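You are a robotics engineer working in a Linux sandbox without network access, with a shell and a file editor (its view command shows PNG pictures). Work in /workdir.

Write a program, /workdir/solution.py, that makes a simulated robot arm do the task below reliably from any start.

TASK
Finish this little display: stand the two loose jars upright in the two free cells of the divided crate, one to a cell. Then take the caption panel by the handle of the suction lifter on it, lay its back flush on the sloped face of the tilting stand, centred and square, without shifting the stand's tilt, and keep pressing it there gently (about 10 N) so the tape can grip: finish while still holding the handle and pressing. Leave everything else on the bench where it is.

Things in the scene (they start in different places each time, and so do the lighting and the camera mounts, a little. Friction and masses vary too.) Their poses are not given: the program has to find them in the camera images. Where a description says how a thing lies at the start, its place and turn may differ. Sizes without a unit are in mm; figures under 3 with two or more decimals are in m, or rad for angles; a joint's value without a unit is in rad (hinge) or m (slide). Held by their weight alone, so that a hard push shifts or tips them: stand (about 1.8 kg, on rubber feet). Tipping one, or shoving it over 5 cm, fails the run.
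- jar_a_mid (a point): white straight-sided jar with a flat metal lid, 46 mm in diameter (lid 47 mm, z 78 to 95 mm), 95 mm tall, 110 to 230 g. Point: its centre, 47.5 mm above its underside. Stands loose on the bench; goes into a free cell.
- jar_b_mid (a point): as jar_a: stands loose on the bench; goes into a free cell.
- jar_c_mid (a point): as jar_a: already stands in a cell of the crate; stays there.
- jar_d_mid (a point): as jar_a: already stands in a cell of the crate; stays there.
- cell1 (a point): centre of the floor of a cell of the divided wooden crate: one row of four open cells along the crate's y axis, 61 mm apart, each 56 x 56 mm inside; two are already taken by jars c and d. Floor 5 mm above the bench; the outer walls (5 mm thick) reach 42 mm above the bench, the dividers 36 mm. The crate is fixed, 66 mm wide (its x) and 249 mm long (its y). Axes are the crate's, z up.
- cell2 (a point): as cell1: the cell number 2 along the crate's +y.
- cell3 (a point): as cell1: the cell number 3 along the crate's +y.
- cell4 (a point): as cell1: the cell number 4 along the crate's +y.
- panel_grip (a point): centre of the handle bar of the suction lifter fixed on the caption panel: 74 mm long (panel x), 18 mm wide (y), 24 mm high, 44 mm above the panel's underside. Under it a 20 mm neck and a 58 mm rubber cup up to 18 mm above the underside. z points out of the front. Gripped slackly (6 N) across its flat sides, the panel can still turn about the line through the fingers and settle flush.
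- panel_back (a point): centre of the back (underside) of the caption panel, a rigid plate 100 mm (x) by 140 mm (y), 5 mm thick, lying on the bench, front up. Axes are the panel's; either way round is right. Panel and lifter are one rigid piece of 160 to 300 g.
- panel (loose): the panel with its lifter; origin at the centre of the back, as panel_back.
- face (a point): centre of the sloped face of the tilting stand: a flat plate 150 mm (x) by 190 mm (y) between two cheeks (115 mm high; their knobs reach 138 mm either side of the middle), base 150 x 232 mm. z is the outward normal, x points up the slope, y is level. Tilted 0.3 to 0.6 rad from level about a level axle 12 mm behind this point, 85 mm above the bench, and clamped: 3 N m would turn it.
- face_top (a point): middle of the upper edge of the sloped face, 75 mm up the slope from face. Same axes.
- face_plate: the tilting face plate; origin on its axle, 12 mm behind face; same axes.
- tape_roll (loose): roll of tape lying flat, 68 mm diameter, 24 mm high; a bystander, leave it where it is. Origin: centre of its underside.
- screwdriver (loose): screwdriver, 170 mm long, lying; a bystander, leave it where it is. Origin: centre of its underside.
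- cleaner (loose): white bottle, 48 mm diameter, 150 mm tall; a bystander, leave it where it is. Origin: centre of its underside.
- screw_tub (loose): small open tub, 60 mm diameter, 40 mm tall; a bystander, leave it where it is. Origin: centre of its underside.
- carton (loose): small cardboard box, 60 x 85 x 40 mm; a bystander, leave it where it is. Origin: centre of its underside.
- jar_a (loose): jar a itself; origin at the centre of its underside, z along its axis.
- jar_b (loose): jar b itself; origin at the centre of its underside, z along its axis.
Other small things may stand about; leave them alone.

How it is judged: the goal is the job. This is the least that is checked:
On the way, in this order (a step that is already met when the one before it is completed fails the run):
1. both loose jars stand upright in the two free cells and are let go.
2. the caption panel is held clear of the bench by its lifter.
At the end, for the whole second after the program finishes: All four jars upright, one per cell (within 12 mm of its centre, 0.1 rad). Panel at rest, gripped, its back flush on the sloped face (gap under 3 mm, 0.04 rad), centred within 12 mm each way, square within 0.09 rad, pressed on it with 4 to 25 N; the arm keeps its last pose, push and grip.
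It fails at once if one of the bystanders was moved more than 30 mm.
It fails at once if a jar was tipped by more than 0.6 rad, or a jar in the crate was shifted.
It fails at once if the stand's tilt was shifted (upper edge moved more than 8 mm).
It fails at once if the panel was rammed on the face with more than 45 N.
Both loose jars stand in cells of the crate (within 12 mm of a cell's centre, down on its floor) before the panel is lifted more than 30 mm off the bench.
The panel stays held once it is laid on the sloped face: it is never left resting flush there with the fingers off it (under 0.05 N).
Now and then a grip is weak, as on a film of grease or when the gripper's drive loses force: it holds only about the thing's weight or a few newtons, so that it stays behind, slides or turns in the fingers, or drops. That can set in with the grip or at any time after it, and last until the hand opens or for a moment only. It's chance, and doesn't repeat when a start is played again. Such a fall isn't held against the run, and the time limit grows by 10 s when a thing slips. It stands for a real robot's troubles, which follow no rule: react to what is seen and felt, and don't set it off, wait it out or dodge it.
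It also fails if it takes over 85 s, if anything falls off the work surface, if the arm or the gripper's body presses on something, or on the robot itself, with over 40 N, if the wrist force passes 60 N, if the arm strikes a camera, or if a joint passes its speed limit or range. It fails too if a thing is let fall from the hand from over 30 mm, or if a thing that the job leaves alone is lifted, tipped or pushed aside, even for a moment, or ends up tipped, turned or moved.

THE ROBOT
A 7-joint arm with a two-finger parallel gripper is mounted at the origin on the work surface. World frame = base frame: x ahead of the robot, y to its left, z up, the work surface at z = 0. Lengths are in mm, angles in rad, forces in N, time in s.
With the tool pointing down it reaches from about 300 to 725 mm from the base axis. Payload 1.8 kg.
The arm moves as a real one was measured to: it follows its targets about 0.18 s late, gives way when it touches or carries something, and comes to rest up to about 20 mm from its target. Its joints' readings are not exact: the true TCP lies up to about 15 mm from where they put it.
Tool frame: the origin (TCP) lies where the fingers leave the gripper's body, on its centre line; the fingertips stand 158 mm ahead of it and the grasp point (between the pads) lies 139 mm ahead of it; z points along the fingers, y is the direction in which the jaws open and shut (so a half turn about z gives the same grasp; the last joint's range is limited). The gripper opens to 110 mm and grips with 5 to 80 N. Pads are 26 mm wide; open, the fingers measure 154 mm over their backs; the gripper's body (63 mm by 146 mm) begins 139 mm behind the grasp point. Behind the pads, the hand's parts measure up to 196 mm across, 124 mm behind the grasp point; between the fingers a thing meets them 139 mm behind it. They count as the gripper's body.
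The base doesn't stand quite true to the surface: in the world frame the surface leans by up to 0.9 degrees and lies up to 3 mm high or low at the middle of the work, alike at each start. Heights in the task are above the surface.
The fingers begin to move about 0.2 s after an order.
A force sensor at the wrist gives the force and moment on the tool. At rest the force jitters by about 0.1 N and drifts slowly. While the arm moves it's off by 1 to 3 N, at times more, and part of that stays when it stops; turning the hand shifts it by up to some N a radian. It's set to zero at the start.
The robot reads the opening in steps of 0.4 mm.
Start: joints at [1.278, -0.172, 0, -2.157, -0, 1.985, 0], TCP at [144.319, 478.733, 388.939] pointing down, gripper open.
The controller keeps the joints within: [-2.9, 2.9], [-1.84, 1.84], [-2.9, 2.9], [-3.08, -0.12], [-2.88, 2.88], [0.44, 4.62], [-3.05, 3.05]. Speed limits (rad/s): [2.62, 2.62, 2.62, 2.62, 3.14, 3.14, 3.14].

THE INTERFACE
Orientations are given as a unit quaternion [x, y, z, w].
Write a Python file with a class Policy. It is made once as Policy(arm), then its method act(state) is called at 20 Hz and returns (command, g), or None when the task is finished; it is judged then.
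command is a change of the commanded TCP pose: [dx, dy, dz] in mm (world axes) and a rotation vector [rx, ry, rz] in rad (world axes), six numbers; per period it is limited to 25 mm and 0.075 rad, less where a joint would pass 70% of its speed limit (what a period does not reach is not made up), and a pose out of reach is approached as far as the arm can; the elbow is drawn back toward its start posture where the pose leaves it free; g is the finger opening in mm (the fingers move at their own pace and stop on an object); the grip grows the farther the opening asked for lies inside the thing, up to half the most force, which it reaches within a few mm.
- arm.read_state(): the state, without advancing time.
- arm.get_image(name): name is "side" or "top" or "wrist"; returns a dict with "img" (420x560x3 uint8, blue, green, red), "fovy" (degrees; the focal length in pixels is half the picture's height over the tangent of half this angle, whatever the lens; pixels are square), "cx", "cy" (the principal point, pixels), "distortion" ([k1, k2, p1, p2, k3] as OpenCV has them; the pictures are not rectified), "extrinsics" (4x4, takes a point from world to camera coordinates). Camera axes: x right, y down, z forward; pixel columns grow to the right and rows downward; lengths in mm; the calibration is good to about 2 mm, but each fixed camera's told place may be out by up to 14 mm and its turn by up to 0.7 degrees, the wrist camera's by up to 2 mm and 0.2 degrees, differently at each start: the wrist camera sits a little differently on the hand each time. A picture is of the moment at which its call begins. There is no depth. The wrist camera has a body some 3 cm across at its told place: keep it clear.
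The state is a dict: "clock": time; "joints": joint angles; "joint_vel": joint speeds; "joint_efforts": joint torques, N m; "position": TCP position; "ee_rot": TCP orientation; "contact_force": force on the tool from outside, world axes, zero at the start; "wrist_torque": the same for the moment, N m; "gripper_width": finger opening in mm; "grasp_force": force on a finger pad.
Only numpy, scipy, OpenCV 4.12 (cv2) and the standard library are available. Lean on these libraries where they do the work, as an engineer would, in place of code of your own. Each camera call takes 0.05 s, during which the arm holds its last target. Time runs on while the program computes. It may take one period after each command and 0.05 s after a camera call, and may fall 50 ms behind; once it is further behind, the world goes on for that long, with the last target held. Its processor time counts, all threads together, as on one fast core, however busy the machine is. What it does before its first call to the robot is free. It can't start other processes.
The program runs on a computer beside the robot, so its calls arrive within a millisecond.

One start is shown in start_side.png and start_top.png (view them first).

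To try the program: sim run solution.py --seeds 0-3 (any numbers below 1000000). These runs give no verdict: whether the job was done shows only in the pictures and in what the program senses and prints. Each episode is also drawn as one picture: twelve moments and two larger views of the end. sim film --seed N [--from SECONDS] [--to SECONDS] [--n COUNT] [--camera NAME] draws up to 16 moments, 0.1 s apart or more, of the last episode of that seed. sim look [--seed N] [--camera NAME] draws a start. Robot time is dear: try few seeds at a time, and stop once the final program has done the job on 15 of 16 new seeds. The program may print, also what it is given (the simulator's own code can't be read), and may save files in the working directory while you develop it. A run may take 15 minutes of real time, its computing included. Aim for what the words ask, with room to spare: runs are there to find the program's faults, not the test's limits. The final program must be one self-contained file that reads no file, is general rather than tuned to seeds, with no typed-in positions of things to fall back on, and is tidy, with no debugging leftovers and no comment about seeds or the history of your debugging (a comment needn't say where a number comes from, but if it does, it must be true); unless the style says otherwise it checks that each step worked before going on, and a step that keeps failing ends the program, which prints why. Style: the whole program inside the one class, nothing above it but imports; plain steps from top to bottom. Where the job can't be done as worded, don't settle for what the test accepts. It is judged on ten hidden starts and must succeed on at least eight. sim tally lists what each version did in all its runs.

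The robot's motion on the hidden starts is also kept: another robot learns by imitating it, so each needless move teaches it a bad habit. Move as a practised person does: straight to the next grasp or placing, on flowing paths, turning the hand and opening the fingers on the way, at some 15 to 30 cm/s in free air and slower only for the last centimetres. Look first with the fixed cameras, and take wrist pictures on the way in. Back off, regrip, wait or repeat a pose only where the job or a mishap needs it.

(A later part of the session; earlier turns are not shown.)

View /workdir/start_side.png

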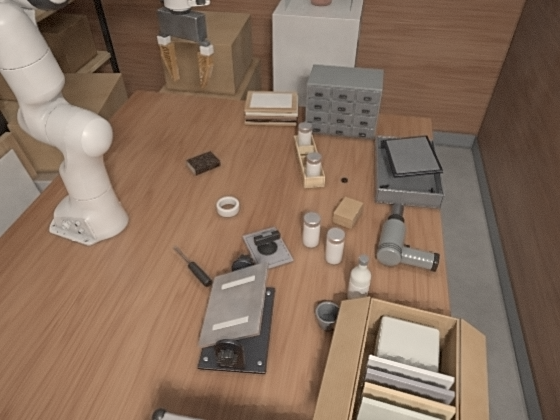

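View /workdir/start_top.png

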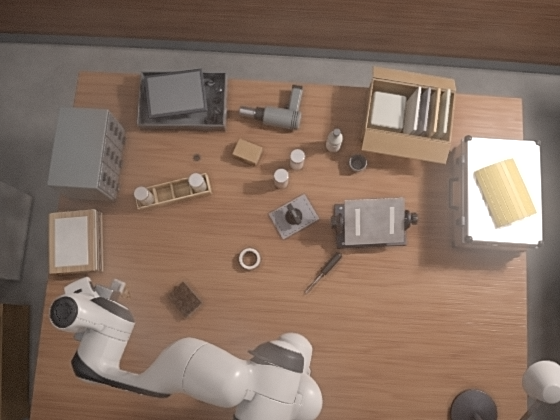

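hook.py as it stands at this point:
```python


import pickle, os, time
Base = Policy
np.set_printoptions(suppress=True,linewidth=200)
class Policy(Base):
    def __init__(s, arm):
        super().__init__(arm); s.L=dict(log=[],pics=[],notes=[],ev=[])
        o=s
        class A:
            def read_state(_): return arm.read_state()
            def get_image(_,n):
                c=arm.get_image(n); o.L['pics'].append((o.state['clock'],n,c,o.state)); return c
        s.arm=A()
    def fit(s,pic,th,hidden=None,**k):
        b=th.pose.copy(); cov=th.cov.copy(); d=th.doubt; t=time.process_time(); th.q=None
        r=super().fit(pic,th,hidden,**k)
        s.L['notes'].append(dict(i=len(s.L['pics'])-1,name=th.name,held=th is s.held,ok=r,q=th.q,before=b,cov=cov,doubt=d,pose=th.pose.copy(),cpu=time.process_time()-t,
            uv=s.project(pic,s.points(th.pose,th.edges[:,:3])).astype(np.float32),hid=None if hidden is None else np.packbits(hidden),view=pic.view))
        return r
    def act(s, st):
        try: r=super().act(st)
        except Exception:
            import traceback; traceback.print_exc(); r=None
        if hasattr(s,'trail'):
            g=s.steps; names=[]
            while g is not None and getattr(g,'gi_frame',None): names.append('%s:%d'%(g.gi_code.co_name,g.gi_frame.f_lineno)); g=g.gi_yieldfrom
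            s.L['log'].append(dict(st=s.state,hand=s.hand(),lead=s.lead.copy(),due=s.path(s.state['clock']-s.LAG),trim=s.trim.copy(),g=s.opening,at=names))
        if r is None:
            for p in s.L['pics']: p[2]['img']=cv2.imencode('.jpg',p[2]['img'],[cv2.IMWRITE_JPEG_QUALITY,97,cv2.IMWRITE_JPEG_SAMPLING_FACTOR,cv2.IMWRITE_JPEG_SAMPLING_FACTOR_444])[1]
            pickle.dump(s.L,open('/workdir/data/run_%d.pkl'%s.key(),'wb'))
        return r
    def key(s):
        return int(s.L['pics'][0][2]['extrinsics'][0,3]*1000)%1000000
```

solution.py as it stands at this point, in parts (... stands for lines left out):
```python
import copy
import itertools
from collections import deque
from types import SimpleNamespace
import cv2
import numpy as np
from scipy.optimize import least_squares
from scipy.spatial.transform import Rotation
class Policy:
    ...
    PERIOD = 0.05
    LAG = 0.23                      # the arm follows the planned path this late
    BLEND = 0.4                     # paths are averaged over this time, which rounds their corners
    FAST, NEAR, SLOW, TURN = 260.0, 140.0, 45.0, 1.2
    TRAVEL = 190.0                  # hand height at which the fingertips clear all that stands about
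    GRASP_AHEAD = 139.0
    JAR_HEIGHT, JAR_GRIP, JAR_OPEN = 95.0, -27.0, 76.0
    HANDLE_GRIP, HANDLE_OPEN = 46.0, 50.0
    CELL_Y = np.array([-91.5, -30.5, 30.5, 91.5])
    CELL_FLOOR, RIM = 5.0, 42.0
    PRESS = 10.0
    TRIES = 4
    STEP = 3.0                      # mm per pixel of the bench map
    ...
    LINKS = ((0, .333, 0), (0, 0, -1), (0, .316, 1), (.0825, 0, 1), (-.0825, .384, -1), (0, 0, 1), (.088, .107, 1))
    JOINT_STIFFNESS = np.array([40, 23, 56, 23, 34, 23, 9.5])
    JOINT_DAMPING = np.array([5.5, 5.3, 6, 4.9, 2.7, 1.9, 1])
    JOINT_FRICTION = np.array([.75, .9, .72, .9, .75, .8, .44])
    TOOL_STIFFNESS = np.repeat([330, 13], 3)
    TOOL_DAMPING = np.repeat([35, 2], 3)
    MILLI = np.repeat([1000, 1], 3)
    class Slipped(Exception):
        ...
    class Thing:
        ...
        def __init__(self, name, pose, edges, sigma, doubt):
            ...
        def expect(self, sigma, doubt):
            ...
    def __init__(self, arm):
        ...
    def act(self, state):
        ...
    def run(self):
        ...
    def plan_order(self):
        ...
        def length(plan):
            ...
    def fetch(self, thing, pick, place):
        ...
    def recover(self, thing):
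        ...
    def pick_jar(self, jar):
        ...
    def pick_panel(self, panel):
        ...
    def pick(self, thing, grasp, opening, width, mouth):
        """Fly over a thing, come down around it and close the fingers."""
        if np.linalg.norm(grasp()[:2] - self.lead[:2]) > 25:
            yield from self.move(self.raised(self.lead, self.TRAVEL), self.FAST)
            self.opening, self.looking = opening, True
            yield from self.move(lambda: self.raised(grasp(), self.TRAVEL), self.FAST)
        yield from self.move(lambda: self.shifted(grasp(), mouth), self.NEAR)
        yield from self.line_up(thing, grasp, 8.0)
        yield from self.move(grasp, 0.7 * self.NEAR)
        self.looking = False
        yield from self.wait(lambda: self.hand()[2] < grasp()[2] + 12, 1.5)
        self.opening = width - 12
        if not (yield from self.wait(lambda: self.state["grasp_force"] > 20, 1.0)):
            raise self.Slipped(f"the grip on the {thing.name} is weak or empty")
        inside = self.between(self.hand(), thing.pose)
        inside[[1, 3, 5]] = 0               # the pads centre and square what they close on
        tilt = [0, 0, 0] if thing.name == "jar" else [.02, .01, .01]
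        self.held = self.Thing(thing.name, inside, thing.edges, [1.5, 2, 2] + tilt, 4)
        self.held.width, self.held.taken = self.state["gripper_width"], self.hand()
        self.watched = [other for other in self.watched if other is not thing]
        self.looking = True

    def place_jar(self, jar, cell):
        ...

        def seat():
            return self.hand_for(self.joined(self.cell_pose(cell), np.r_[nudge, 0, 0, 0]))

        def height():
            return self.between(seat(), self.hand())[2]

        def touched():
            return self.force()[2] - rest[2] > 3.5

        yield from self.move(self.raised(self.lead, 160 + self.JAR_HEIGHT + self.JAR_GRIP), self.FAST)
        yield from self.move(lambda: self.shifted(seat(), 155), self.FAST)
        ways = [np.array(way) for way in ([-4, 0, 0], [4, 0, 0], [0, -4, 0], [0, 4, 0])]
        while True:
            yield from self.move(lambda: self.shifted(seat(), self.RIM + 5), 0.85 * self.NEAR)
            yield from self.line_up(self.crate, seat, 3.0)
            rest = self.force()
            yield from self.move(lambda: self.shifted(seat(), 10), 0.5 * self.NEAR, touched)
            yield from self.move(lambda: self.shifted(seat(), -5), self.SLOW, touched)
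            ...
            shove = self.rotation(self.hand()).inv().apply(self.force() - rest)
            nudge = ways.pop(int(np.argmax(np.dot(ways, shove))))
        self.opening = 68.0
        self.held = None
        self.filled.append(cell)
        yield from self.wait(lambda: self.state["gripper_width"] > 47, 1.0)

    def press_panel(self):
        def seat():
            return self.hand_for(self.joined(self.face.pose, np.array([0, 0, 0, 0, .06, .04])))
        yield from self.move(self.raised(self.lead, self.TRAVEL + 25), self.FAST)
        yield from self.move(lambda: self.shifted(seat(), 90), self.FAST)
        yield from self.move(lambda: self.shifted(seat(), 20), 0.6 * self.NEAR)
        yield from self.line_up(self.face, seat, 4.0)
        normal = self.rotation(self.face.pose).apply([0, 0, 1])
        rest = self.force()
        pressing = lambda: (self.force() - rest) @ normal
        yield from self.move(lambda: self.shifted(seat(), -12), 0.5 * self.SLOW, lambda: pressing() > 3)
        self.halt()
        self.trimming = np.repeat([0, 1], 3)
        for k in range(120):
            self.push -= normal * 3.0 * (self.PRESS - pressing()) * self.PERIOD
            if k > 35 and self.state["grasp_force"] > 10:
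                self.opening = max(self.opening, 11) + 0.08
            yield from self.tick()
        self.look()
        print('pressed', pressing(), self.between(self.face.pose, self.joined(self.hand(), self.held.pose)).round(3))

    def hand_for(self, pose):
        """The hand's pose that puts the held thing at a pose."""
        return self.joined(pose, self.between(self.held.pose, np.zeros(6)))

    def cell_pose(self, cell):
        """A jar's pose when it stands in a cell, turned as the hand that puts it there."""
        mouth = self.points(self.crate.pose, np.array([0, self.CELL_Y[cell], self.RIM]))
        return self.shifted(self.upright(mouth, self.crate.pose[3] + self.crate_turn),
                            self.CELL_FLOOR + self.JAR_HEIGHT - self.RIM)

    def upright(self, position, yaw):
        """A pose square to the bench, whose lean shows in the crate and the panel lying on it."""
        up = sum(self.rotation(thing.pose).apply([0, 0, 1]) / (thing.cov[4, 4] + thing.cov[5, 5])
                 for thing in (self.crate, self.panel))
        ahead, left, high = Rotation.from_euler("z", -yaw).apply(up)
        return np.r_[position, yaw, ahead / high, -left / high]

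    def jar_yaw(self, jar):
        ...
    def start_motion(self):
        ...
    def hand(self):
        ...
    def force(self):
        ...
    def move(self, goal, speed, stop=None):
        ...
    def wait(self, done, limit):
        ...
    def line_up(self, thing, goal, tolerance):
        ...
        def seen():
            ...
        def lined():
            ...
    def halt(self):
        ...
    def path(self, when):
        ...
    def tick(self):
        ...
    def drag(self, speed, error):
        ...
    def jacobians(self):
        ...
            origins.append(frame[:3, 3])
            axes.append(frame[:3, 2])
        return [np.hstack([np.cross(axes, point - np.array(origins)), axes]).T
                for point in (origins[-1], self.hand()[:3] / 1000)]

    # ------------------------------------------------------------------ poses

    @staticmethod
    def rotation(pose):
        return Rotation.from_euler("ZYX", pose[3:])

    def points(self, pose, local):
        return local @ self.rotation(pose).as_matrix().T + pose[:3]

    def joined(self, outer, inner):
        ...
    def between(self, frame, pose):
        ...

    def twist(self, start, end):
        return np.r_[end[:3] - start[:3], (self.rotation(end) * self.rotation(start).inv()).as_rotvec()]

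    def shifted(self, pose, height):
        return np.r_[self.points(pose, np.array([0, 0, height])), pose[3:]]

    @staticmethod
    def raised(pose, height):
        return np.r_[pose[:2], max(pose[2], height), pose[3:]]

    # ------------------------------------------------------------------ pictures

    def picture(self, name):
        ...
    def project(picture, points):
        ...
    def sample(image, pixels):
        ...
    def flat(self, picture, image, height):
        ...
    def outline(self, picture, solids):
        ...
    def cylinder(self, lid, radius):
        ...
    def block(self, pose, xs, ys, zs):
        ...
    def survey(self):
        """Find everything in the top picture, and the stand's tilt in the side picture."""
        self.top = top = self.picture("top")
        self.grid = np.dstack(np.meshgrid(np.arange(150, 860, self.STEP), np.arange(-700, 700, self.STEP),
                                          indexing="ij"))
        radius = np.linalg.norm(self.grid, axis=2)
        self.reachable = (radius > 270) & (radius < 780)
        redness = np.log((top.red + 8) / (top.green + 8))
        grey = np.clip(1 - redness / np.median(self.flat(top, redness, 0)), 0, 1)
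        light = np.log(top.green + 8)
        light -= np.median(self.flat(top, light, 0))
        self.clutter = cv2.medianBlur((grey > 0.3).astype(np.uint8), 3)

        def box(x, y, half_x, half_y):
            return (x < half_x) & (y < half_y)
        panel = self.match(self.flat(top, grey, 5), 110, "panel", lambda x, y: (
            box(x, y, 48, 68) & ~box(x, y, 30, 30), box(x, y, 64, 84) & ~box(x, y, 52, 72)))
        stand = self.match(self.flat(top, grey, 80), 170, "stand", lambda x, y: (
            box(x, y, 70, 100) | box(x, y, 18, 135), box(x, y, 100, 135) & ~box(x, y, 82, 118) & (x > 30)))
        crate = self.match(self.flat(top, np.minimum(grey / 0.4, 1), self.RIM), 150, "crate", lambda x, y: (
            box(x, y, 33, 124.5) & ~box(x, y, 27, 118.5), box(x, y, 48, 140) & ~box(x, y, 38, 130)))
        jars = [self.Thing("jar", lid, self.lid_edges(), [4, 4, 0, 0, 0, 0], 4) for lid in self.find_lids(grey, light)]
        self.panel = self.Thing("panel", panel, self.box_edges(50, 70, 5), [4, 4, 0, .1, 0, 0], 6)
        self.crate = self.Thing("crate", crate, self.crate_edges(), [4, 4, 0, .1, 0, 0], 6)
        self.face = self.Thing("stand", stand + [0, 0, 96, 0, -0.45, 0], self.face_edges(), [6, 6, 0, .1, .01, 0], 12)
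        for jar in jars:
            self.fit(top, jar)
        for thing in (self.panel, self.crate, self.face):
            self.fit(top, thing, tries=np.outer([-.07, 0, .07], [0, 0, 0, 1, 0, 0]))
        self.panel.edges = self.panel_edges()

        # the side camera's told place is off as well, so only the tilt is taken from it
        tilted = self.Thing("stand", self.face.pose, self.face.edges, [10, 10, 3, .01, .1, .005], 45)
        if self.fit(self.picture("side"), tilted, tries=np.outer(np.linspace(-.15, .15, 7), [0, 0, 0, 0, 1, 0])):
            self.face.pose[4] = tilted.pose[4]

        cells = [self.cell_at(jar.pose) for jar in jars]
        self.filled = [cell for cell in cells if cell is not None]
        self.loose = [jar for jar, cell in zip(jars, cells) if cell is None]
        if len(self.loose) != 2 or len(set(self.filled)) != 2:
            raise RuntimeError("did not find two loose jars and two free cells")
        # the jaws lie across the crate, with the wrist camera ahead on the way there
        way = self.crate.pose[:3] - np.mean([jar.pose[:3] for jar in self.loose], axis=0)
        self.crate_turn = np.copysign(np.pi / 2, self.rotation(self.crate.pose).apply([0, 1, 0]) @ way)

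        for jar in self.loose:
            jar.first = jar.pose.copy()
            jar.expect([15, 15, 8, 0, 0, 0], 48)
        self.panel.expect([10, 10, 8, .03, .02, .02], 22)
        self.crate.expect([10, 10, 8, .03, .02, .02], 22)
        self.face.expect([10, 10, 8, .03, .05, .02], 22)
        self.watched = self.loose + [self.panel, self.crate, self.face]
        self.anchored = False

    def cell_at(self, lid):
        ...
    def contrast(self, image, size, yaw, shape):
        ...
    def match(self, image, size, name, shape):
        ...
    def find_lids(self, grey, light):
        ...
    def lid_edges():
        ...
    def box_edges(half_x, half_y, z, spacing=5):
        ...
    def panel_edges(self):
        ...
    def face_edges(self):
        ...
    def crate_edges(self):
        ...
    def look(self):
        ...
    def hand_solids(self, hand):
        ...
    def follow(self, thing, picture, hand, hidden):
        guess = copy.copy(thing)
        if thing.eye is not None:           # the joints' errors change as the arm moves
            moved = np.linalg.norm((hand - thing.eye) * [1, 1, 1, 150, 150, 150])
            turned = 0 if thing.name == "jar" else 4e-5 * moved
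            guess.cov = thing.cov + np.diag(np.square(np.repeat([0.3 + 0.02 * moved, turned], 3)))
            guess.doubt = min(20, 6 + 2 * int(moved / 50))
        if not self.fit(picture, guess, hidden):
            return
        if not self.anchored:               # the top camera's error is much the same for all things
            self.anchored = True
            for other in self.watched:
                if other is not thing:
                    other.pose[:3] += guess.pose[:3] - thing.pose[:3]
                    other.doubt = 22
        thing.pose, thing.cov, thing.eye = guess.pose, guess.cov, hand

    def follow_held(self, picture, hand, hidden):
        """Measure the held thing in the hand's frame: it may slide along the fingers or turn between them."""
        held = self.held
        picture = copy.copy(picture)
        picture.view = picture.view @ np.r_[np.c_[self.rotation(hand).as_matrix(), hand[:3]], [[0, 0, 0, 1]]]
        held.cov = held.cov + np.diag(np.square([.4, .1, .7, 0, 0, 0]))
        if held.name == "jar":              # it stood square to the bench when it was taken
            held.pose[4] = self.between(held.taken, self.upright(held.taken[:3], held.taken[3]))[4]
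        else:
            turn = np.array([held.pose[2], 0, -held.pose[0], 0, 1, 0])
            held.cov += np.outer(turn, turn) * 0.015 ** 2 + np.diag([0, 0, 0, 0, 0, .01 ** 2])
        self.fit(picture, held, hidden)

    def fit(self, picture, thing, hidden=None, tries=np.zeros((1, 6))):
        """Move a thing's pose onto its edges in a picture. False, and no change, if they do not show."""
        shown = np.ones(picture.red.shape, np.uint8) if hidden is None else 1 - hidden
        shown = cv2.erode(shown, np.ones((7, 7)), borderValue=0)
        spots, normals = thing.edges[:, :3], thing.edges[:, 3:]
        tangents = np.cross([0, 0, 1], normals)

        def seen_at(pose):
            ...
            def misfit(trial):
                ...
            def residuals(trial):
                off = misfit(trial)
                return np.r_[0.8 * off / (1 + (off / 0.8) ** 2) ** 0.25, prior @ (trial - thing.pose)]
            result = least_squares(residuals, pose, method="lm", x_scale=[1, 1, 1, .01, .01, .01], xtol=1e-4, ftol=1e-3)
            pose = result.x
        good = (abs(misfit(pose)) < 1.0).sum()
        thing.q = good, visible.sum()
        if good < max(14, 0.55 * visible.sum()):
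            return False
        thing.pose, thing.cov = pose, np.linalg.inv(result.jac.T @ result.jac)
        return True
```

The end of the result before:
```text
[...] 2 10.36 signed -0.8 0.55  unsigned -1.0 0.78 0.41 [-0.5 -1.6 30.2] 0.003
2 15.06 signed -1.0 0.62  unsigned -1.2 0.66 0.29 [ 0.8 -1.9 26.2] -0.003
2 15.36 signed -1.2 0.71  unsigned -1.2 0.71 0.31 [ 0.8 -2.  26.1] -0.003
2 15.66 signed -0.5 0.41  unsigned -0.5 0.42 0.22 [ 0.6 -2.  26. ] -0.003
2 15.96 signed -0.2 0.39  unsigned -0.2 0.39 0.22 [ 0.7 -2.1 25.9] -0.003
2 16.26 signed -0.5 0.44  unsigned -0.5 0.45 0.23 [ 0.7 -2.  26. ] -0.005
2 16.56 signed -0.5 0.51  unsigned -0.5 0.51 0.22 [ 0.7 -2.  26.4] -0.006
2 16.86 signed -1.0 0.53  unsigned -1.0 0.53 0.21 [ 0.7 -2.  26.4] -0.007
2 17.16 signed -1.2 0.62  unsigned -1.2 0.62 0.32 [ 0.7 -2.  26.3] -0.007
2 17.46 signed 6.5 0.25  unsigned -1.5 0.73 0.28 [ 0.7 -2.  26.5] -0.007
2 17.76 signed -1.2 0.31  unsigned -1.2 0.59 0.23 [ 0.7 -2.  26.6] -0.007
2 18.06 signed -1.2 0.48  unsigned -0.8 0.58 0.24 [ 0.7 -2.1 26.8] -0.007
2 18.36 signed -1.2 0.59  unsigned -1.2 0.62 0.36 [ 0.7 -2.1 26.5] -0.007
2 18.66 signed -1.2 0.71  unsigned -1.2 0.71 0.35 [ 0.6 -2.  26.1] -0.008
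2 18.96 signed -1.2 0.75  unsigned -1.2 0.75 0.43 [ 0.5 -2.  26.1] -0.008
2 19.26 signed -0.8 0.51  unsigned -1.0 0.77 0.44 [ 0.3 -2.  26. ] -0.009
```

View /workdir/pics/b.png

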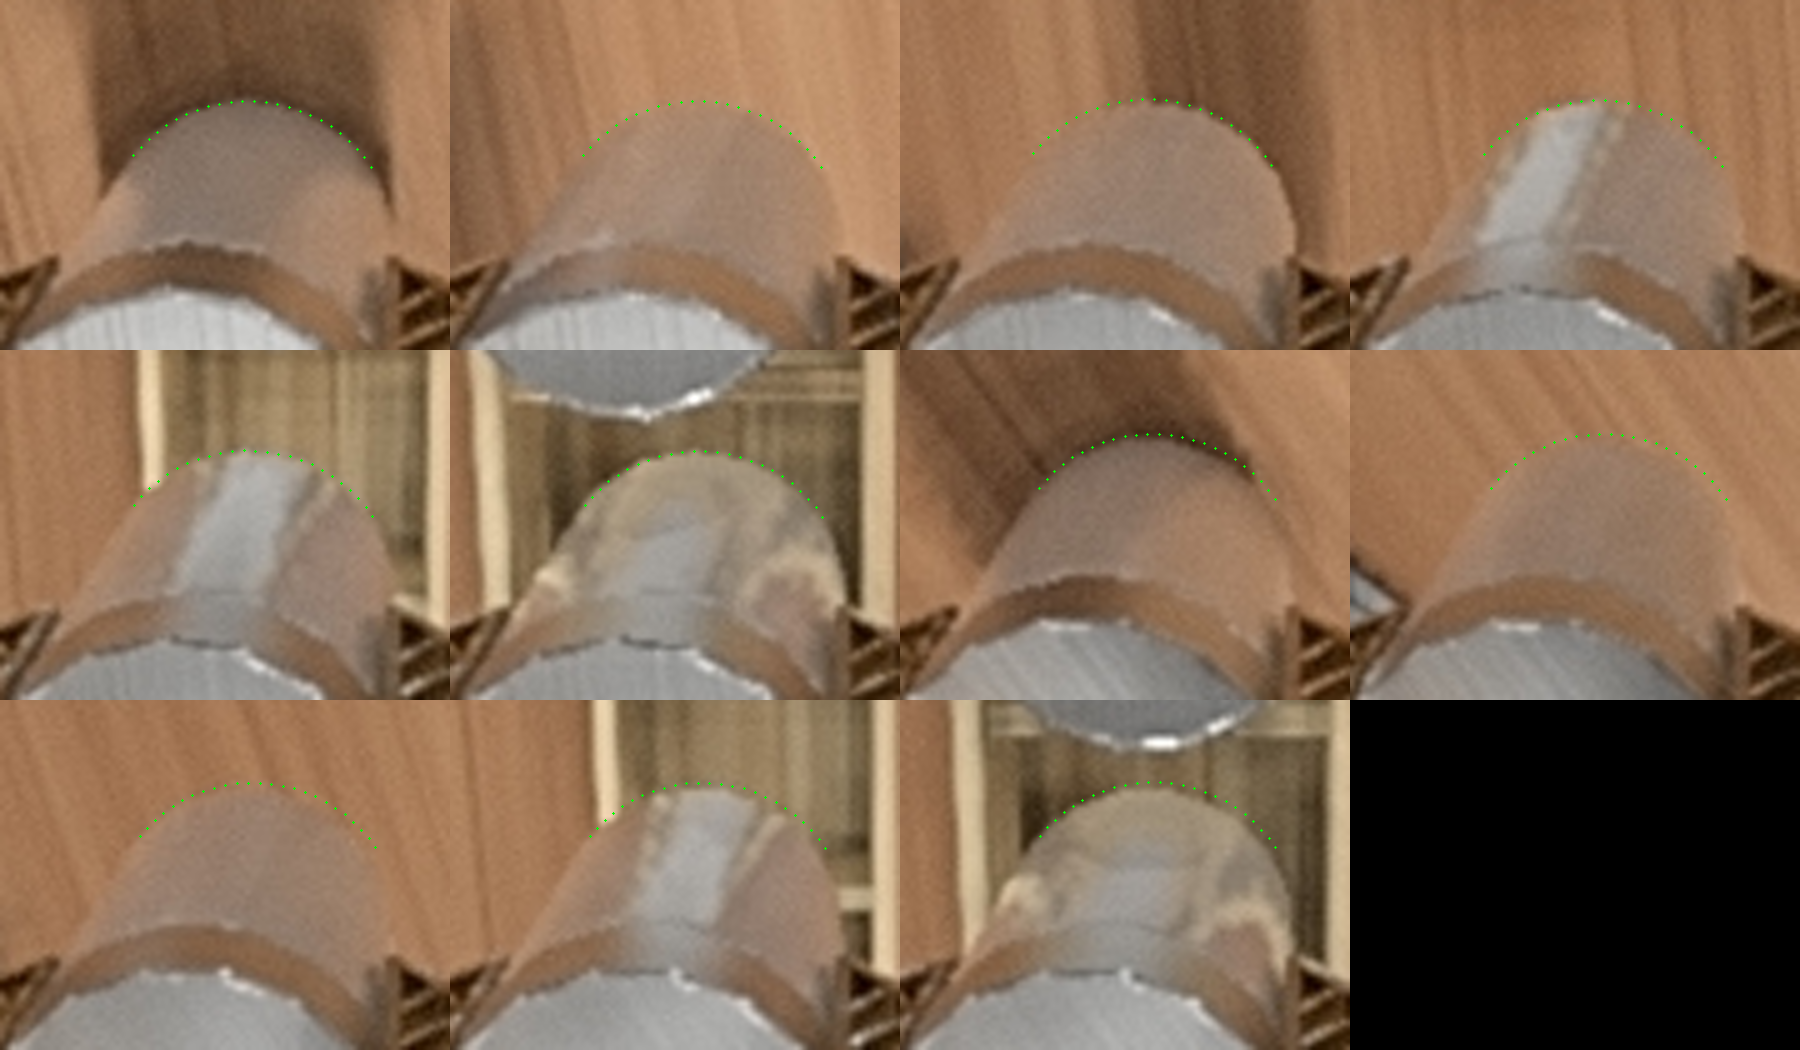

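```bash
cd /workdir; cat > ed.py <<'E'
s=open('solution.py').read()
def rep(a,b):
    global s
    assert s.count(a)==1,(s.count(a),a); s=s.replace(a,b)
def between(a,b,new):
    global s
    i=s.index(a);j=s.index(b,i);s=s[:i]+new+s[j:]
def save(): open('solution.py','w').write(s)
E
python3 - <<'E'
from ed import *
between("        tilt = [0, 0, 0] if","        self.watched = [other","""        edges = self.jar_edges() if thing.name == "jar" else thing.edges
        self.held = self.Thing(thing.name, inside, edges, [1.5, 2, 2, .01, .02, 0], 4)
        self.held.width = self.state["gripper_width"]
""")
rep("    @staticmethod\n    def box_edges",'''    def jar_edges(self):
        """The lid and the part of the jar's foot that the wrist camera sees in the hand."""
        lid = self.lid_edges()
        return np.vstack([lid, lid[lid[:, 3] > 0.55] - [0, 0, self.JAR_HEIGHT, 0, 0, 0]])

    @staticmethod
    def box_edges''')
between("        held.cov = held.cov + np.diag","    def fit(","""        turn = np.array([held.pose[2], 0, -held.pose[0], 0, 1, 0])
        held.cov = held.cov + np.diag(np.square([.3, .1, .7, 0, 0, 0])) + np.outer(turn, turn) * 0.008 ** 2
        if self.fit(picture, held, hidden, share=0.45):
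            return
        moved = self.Thing(held.name, held.pose, held.edges, [4, .5, 8, 0, .1, 0], 6)
        tries = [angle * turn + [0, 0, drop, 0, 0, 0] for angle in (-.3, -.2, -.1, 0, .1, .2, .3) for drop in (0, -8, -16, -24)]
        if self.fit(picture, moved, hidden, np.array(tries), share=0.6):
            held.pose, held.cov = moved.pose, moved.cov

""")
rep("tries=np.zeros((1, 6))):","tries=np.zeros((1, 6)), share=0.55):")
rep("0.55 * visible.sum()","share * visible.sum()")
rep('''in the crate and the panel lying on it."""
        up = sum(self.rotation(thing.pose).apply([0, 0, 1]) / (thing.cov[4, 4] + thing.cov[5, 5])
                 for thing in (self.crate, self.panel))
''','''in the panel lying on it."""
        up = self.rotation(self.panel.pose).apply([0, 0, 1])
''')
rep("self.panel.expect([10, 10, 8, .03, .02, .02], 22)","self.panel.expect([10, 10, 8, .03, .012, .012], 22)")
rep("self.crate.expect([10, 10, 8, .03, .02, .02], 22)","self.crate.expect([10, 10, 8, .03, .005, .02], 22)")
rep("""            turned = 0 if thing.name == "jar" else 4e-5 * moved
""","""            if moved < 10:                  # the same view again tells nothing new
                return
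            turned = 0 if thing.name == "jar" else 2e-5 * moved
""")
rep("0.8 * off / (1","0.6 * off / (1")
rep("""        def touched():
            return self.force()[2] - rest[2] > 3.5
""","""        def touched():
            return self.force()[2] - rest[2] > (4.5 if height() > 14 else 2.8)
""")
rep("self.shifted(seat(), -5), self.SLOW","self.shifted(seat(), -8), self.SLOW")
between("    def press_panel","    def hand_for",'''    def press_panel(self):
        def seat():
            return self.hand_for(self.face.pose)

        def pressing():
            return (self.force() - rest) @ normal

        yield from self.move(self.raised(self.lead, self.TRAVEL + 25), self.FAST)
        yield from self.move(lambda: self.shifted(seat(), 90), self.FAST)
        yield from self.move(lambda: self.shifted(seat(), 14), 0.7 * self.NEAR)
        yield from self.line_up(self.face, seat, 5.0)
        normal = self.rotation(self.face.pose).apply([0, 0, 1])
        yield from self.move(lambda: self.shifted(seat(), 6), 0.6 * self.SLOW)
        rest = self.force()
        yield from self.move(lambda: self.shifted(seat(), -25), 0.6 * self.SLOW, lambda: pressing() > 3.5)
        self.halt()
        # from here the arm is steered by force; the pads let the panel settle flush
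        self.trimming = np.zeros(6)
        self.push = -4 * normal
        steady = 0
        for _ in range(80):
            self.push -= normal * 3.0 * (self.PRESS - pressing()) * self.PERIOD
            yield from self.tick()
            steady = steady + 1 if abs(pressing() - self.PRESS) < 1.5 else 0
            if steady > 10:
                break
        print('pressed', pressing(), self.between(self.face.pose, self.joined(self.hand(), self.held.pose)).round(3), self.held.pose.round(3))

''')
save()
h=open('hook.py').read()
h=h.replace("hidden=None,**k","hidden=None,*a,**k").replace("hidden,**k","hidden,*a,**k").replace("held=th is s.held","held=s.held is not None and th.edges is s.held.edges and pic.view is not s.L['pics'][-1][2]['extrinsics']")
open('hook.py','w').write(h)
E
cat > go.sh <<'E'
#!/bin/bash
# usage: go.sh A B  (inclusive range)
cat solution.py hook.py ${EXTRA} > dev.py
for i in "$@"; do rm -f data/run_*.pkl; sim run dev.py --seeds $i | grep -v '^1 run'; mv data/run_*.pkl data/ep$i.pkl; done
E
time ./go.sh 3 4 5 6
```

```text
seed 3: ran (31.72 s, 0.57 s of it while the program computed)
  peaks (forces smoothed over 0.04 s; joint_speed as a share of its limit): {'wrist_N': 8.57, 'joint_speed': 0.43}
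  printed:
    At 5.4 s the jar left the fingers
    set down 13.4083 True [ 0.655  0.233 -1.044 -0.003 -0.001 -0.   ] [-0.9 -1.2  4.8]
    set down 21.0583 True [ 0.754  0.626  0.316 -0.001 -0.    -0.   ] [-1.1  0.3  3.6]
    pressed 9.373119862651816 [ 0.022  0.607 -0.518  0.003 -0.002 -0.007] [ -0.507  -1.372 -46.656  -0.002   0.012  -0.   ]
    Done: the jars stand in the crate and the panel is pressed on the stand
seed 3 drawn, picture: /workdir/pics/film_24_3.png
seed 4: ran (27.4 s, 0.55 s of it while the program computed)
  peaks (forces smoothed over 0.04 s; joint_speed as a share of its limit): {'wrist_N': 9.15, 'joint_speed': 0.33}
  printed:
    set down 9.7 True [ 0.567 -1.749 -1.254 -0.    -0.002 -0.001] [-0.  -1.1  3.3]
    set down 17.6 True [ 0.618 -1.882  0.134 -0.001 -0.005 -0.001] [0.3 0.  3.4]
    pressed 10.67153030859006 [ 0.005 -1.148 -0.644 -0.003 -0.001 -0.005] [  0.969  -0.492 -45.657   0.006   0.003  -0.   ]
    Done: the jars stand in the crate and the panel is pressed on the stand
seed 4 drawn, picture: /workdir/pics/film_25_4.png
seed 5: ran (25.81 s, 0.51 s of it while the program computed)
  peaks (forces smoothed over 0.04 s; joint_speed as a share of its limit): {'wrist_N': 9.76, 'joint_speed': 0.56}
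  printed:
    set down 8.6167 True [ 0.691  0.198 -3.015 -0.003 -0.001 -0.002] [-1.   1.2  5.9]
    set down 15.0667 True [ 1.42   0.579 -0.224 -0.002 -0.004  0.001] [-0.6  0.1  5.5]
    pressed 10.310299706568555 [ 1.593  1.677 -0.754  0.002 -0.018 -0.004] [  0.107  -1.382 -46.798  -0.     -0.003  -0.   ]
    Done: the jars stand in the crate and the panel is pressed on the stand
seed 5 drawn, picture: /workdir/pics/film_26_5.png
seed 6: ran (29.13 s, 0.58 s of it while the program computed)
  peaks (forces smoothed over 0.04 s; joint_speed as a share of its limit): {'wrist_N': 9.71, 'joint_speed': 0.35}
  printed:
    set down 10.4333 True [-1.11  -1.195  1.517 -0.004  0.001 -0.002] [-1.9 -0.   4. ]
    set down 19.0833 True [-0.161 -1.565 -2.066 -0.001 -0.    -0.   ] [-1.  -0.2  5.4]
    pressed 10.121693846623716 [ 0.656 -1.067 -0.605  0.004  0.001 -0.007] [  1.041  -1.678 -47.491   0.005   0.002  -0.   ]
    Done: the jars stand in the crate and the panel is pressed on the stand
seed 6 drawn, picture: /workdir/pics/film_27_6.png

real	3m50.983s
user	0m0.145s
sys	0m0.028s
```

```bash
cd /workdir; python3 show.py 3 lLn 4.3 8.2 | cut -c1-165; python3 show.py 3 p 4 8.5
```

View /workdir/pics/film_24_3.png

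```text
4.31   690   140    86   253    -9   -10 |    0.3   -0.4   -2.7     3    -3     3 |    0.5   -1.6   -0.4 | 76 76.0 0.0 pick:138 wait:283
4.36   690   140    81   252    -8   -13 |    0.2   -0.6   -2.8     2    -2     0 |    0.2   -2.3   -0.7 | 34 76.0 0.0 pick:140 wait:283
4.41   690   141    77   251    -8   -15 |    0.2   -0.4   -3.0     1    -2    -2 |    0.3   -1.1   -0.7 | 34 76.0 0.0 pick:140 wait:283
4.46   690   141    74   250    -7   -16 |    0.2    0.3   -3.2    -0    -1    -2 |   -0.1   -1.1   -0.1 | 34 76.0 0.0 pick:140 wait:283
4.51   690   142    72   251    -7   -15 |    0.1    1.2   -3.4     1    -1    -1 |    0.4   -0.6   -0.9 | 34 76.0 0.0 pick:140 wait:283
4.56   689   143    70   253    -4   -13 |   -0.6    1.8   -3.4     2     2     1 |   -0.4   -0.7   -1.3 | 34 76.0 0.0 pick:140 wait:283
4.61   688   143    69   254    -3   -12 |   -1.0    2.1   -3.0     4     3     2 |    0.0   -0.8   -1.0 | 34 66.9 0.0 pick:140 wait:283
4.66   688   143    69   255    -2   -12 |   -1.1    1.7   -2.6     5     4     3 |    0.1   -0.6    0.0 | 34 49.9 0.0 pick:140 wait:283
4.71   688   142    69   256    -2   -12 |   -1.0    1.1   -2.4     6     4     2 |    0.1   -0.6   -0.3 | 34 43.8 40.0 place_jar:162 move:276
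4.81   688   141    69   253    -2   -14 |   -0.9   -0.1   -2.4     3     4    -0 |    0.1   -0.4   -0.9 | 34 43.8 40.0 place_jar:162 move:276
4.86   689   140    69   251    -1   -16 |   -0.8   -0.7   -2.4     0     5    -2 |    0.1   -0.6   -0.8 | 34 42.7 41.0 place_jar:162 move:276
4.91   689   140    69   249    -1   -18 |   -0.7   -1.1   -2.5    -1     5    -4 |   -0.2   -0.5   -2.1 | 34 43.8 17.0 place_jar:162 move:276
4.96   689   140    70   249    -2   -22 |   -0.4   -1.6   -3.5    -1     4    -7 |   -0.2   -1.0   -2.6 | 34 43.8 15.3 place_jar:162 move:276
5.01   689   139    71   250    -2   -24 |    0.0   -1.9   -4.8    -0     4   -10 |    0.3   -1.1   -2.8 | 34 44.2 15.1 place_jar:162 move:276
5.11   690   139    80   253    -1   -27 |    0.9   -1.7   -7.4     3     5   -13 |    0.5   -1.9   -3.2 | 34 44.2 15.1 place_jar:162 move:276
5.16   691   140    87   254    -1   -27 |    1.3   -1.5   -8.4     4     5   -13 |    0.6   -1.4   -2.3 | 34 44.2 15.1 place_jar:162 move:276
5.21   691   140    95   254    -2   -26 |    2.1   -1.2   -9.7     4     4   -12 |   -0.1   -1.7   -3.0 | 34 43.8 15.1 place_jar:162 move:276
5.26   692   140   105   254    -2   -25 |    2.2   -1.3  -10.9     3     4   -11 |    1.2   -2.2   -3.2 | 34 43.5 15.1 place_jar:162 move:276
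5.31   692   140   117   252    -1   -25 |    2.3   -1.3  -11.2     2     5   -10 |    1.1   -1.8   -2.7 | 34 39.3 0.0 place_jar:163 move:276
5.36   692   140   131   251    -2   -24 |    2.7   -1.1   -9.8     1     4   -10 |    1.4   -0.8   -0.5 | 76 35.9 0.0 recover:116 wait:283
5.46   692   141   163   246    -6   -20 |    3.0   -0.6   21.6    -5    -0    -6 |    0.5   -0.6    2.6 | 76 34.4 0.0 recover:116 wait:283
5.51   693   141   175   245   -16   -16 |    3.7    0.3   33.7    -5   -10    -2 |    0.1   -1.0    2.3 | 76 34.0 0.0 recover:116 wait:283
5.56   693   142   181   245   -22   -12 |    3.7    0.9   40.1    -6   -16     2 |    2.2   -1.2    4.4 | 76 34.0 0.0 recover:116 wait:283
5.61   692   142   181   244   -25    -9 |    3.1    1.2   40.0    -6   -19     5 |   -0.2   -1.6    5.3 | 76 43.1 0.0 recover:116 wait:283
5.66   693   143   174   244   -28    -7 |    3.4    1.6   32.9    -6   -22     7 |    0.3   -1.2    4.1 | 76 60.1 0.0 recover:116 wait:283
5.76   691   143   148   244   -22    -6 |    1.5    1.5    7.2    -6   -16     9 |    0.2   -1.0    0.0 | 76 74.1 0.0 recover:116 wait:283
5.81   689   142   135   245   -14    -8 |   -0.2    0.7   -5.7    -5    -8     6 |   -0.2   -1.1   -2.1 | 76 75.2 0.0 recover:116 wait:283
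5.86   688   141   125   247    -5   -11 |   -1.7   -0.0  -16.1    -3     1     3 |    0.3   -1.2   -3.2 | 76 75.6 0.0 recover:116 wait:283
5.91   686   140   118   249     4   -14 |   -3.3   -0.8  -22.8    -1    10    -0 |   -1.6   -1.0   -3.5 | 76 76.0 0.0 recover:116 wait:283
5.96   686   140   116   251     8   -17 |   -3.5   -1.1  -25.5     1    14    -3 |    0.6   -1.2   -3.1 | 76 76.0 0.0 recover:116 wait:283
6.06   687   141   120   253     7   -16 |   -2.2   -0.1  -21.0     2    13    -2 |   -0.4   -1.5   -0.8 | 76 76.0 0.0 recover:116 wait:283
6.11   689   142   125   253     3   -15 |   -0.8    0.6  -16.1     3     9    -0 |    0.6   -1.1    0.1 | 76 76.0 0.0 recover:116 wait:283
6.16   690   142   130   253    -1   -13 |    0.4    1.2  -11.1     3     5     1 |    0.3   -1.7    0.2 | 76 76.0 0.0 recover:116 wait:283
6.21   691   143   135   252    -4   -12 |    1.2    1.4   -6.5     2     2     3 |    0.2   -1.5    0.8 | 76 76.0 0.0 recover:116 wait:283
6.26   691   142   138   252    -7   -10 |    1.5    1.3   -2.9     2    -1     4 |    0.0   -0.2    0.6 | 76 76.0 0.0 recover:116 wait:283
6.36   692   142   142   253   -11   -11 |    2.2    0.6    1.2     2    -6     3 |    0.3   -0.7    0.3 | 76 76.0 0.0 recover:116 wait:283
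6.41   692   141   143   253   -12   -12 |    2.4    0.1    1.6     2    -6     2 |    0.4   -0.9    0.2 | 76 76.0 0.0 pick:134 move:276
6.56   690   141   141   251    -8   -13 |    0.7   -0.2   -0.4     1    -2     1 |    0.0   -1.0   -0.2 | 76 76.0 0.0 pick:134 move:276
6.66   689   141   139   242    -5   -13 |   -0.6    0.3   -1.6     1     1     1 |    0.2   -0.4   -0.6 | 76 76.0 0.0 pick:134 move:276
6.71   688   142   139   223    -5   -12 |   -0.9    0.7   -1.8    -6     1     2 |   -0.1   -0.7   -0.6 | 76 76.0 0.0 pick:134 move:276
6.76   688   142   139   204    -5   -12 |   -1.0    1.0   -1.6    -8     1     2 |    0.6   -0.4   -0.0 | 76 76.0 0.0 pick:134 move:276
6.81   688   142   139   174    -5   -12 |   -1.0    1.1   -1.5   -16     1     2 |    0.3   -1.2   -0.5 | 76 76.0 0.0 pick:134 move:276
6.86   688   142   139   137    -6   -11 |   -1.0    1.2   -1.2   -23     1     1 |    0.1   -0.7   -0.7 | 76 76.0 0.0 pick:134 move:276
6.96   688   142   139    52    -6   -11 |   -1.1    1.3   -0.7   -29     2     1 |    0.2   -0.8   -0.2 | 76 76.0 0.0 pick:134 move:276
7.01   688   142   139     6    -7   -11 |   -1.2    1.3   -0.6   -23     2     0 |    0.8   -1.5   -0.4 | 76 76.0 0.0 pick:134 move:276
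7.06   688   142   138   -28    -7   -11 |   -1.3    1.2   -0.5    -5     2    -0 |    0.5   -1.3    0.0 | 76 76.0 0.0 pick:134 move:276
7.11   688   141   138   -73    -8   -11 |   -1.1    0.7   -0.5     5     1    -1 |    0.9   -0.9   -0.4 | 76 76.0 0.0 pick:134 move:276
7.16   689   140   137  -128   -10   -11 |   -0.8   -0.1   -0.7     6     0    -2 |    0.1   -1.6   -0.6 | 76 76.0 0.0 pick:134 move:276
7.26   689   138   135  -258   -14   -12 |   -0.7   -1.7   -1.2    -5    -2    -4 |    0.0   -1.8   -0.7 | 76 76.0 0.0 pick:134 move:276
7.31   689   137   135  -322   -15   -12 |   -0.8   -2.2   -1.4    -9    -2    -6 |   -0.4   -2.4   -0.9 | 76 76.0 0.0 pick:134 move:276
7.36   688   137   134  -369   -15   -13 |   -1.0   -2.4   -1.5     4    -2    -7 |   -0.2   -2.0   -0.4 | 76 76.0 0.0 pick:134 move:276
7.41   688   137   134  -422   -16   -12 |   -1.2   -2.1   -1.5    12    -2    -7 |   -0.1   -1.6   -0.9 | 76 76.0 0.0 pick:134 move:276
7.46   688   137   133  -482   -16   -11 |   -1.2   -1.8   -1.5    12    -2    -8 |   -0.3   -1.6   -0.2 | 76 76.0 0.0 pick:134 move:276
7.56   688   137   132  -616   -20    -9 |   -1.0   -1.7   -1.3    -3    -4    -7 |    0.5   -2.5   -0.4 | 76 76.0 0.0 pick:134 move:276
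7.61   688   137   132  -681   -23    -8 |   -0.9   -1.7   -1.4    -7    -5    -7 |   -0.9   -1.9    0.1 | 76 76.0 0.0 line_up:295 wait:283
7.66   688   137   131  -729   -25    -8 |   -0.9   -1.6   -1.5     5    -6    -8 |   -0.9   -2.3   -0.4 | 76 76.0 0.0 line_up:295 wait:283
7.71   688   137   130  -781   -26    -7 |   -1.1   -1.4   -1.6    11    -6    -8 |   -0.5   -2.1   -0.3 | 76 76.0 0.0 line_up:295 wait:283
7.76   688   137   130  -840   -27    -6 |   -1.4   -1.5   -1.6     7    -6    -8 |   -1.0   -2.1   -0.4 | 76 76.0 0.0 line_up:295 wait:283
7.86   687   136   129  -938   -30    -6 |   -2.0   -1.8   -1.4     2    -6   -10 |   -1.2   -2.8   -0.3 | 76 76.0 0.0 line_up:295 wait:283
7.91   687   137   129  -974   -31    -6 |   -2.0   -1.5   -1.1     2    -6   -10 |   -1.3   -2.1   -0.1 | 76 76.0 0.0 line_up:295 wait:283
7.96   686   137   129  -999   -31    -5 |   -2.0   -1.2   -0.8     7    -5   -10 |   -0.9   -1.8    0.2 | 76 76.0 0.0 line_up:295 wait:283
8.01   687   137   129 -1020   -32    -4 |   -1.8   -1.1   -0.6     7    -5    -9 |   -0.9   -1.8   -0.1 | 76 76.0 0.0 pick:136 move:276
8.06   687   137   129 -1035   -32    -3 |   -1.4   -1.1   -0.4     6    -5    -8 |   -0.6   -2.2   -0.1 | 76 76.0 0.0 pick:136 move:276
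8.16   688   137   129 -1047   -33     0 |   -0.5   -1.3   -0.7     6    -5    -6 |   -0.9   -2.1   -0.2 | 76 76.0 0.0 pick:136 move:276
4.76 jar    H ok   -0.1   -1.1   27.7   -0.0   -3.7   -0.0 32/42 d4
4.76 panel    ok  583.6  -98.4    8.1  224.3   -5.4  -15.0 50/52 d8
5.06 jar    H NO   -0.1   -1.1   27.7   -0.0   -3.7   -0.0 18/42 d4
5.06 jar    H ok   -1.0   -1.0   19.9   -0.0   -4.9   -0.0 37/42 d6
5.41 panel    ok  583.1 -100.3    7.0  225.9   -8.9  -17.5 123/138 d8
5.71 panel    ok  583.0 -100.2    7.0  225.7   -8.8  -18.1 76/79 d6
5.71 jar      ok  690.1  136.4   97.2    0.0   -0.0   -0.0 47/48 d30
6.01 panel    ok  583.1  -99.8    6.8  225.8   -8.9  -18.5 65/65 d6
6.01 jar      ok  689.8  137.5   96.6    0.0   -0.0   -0.0 41/48 d6
6.31 panel    ok  583.1  -99.8    7.0  225.9   -8.9  -18.7 60/60 d6
6.31 jar      ok  689.9  137.0   96.6    0.0   -0.0   -0.0 42/48 d6
6.91 panel    ok  583.0  -99.6    7.1  227.3  -10.9  -19.9 118/134 d6
6.91 jar      ok  689.7  136.9   96.6    0.0   -0.0   -0.0 44/48 d6
7.21 jar      ok  644.8   52.5  102.1    0.0   -0.0   -0.0 20/23 d10
7.21 panel    ok  582.4 -100.1    5.7  228.6  -12.7  -23.9 134/146 d6
7.21 jar      ok  689.3  137.1   96.3    0.0   -0.0   -0.0 44/48 d6
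7.51 jar      ok  643.5   52.0   99.5    0.0   -0.0   -0.0 43/45 d8
7.51 panel    ok  581.7 -100.0    5.0  229.2  -13.4  -25.1 137/137 d8
7.51 jar      ok  688.7  137.5   96.2    0.0   -0.0   -0.0 43/48 d8
7.81 jar      ok  642.7   52.3   98.6    0.0   -0.0   -0.0 47/48 d8
7.81 panel    ok  581.6  -99.6    4.7  229.7  -14.1  -25.7 128/129 d8
7.81 jar      ok  688.4  138.2   96.0    0.0   -0.0   -0.0 47/48 d8
8.11 jar      ok  642.4   52.5   98.2    0.0   -0.0   -0.0 43/48 d6
8.11 panel    ok  581.6  -99.5    4.4  230.1  -14.6  -26.1 119/122 d6
8.11 jar      ok  688.3  138.4   96.0    0.0   -0.0   -0.0 47/48 d6
```

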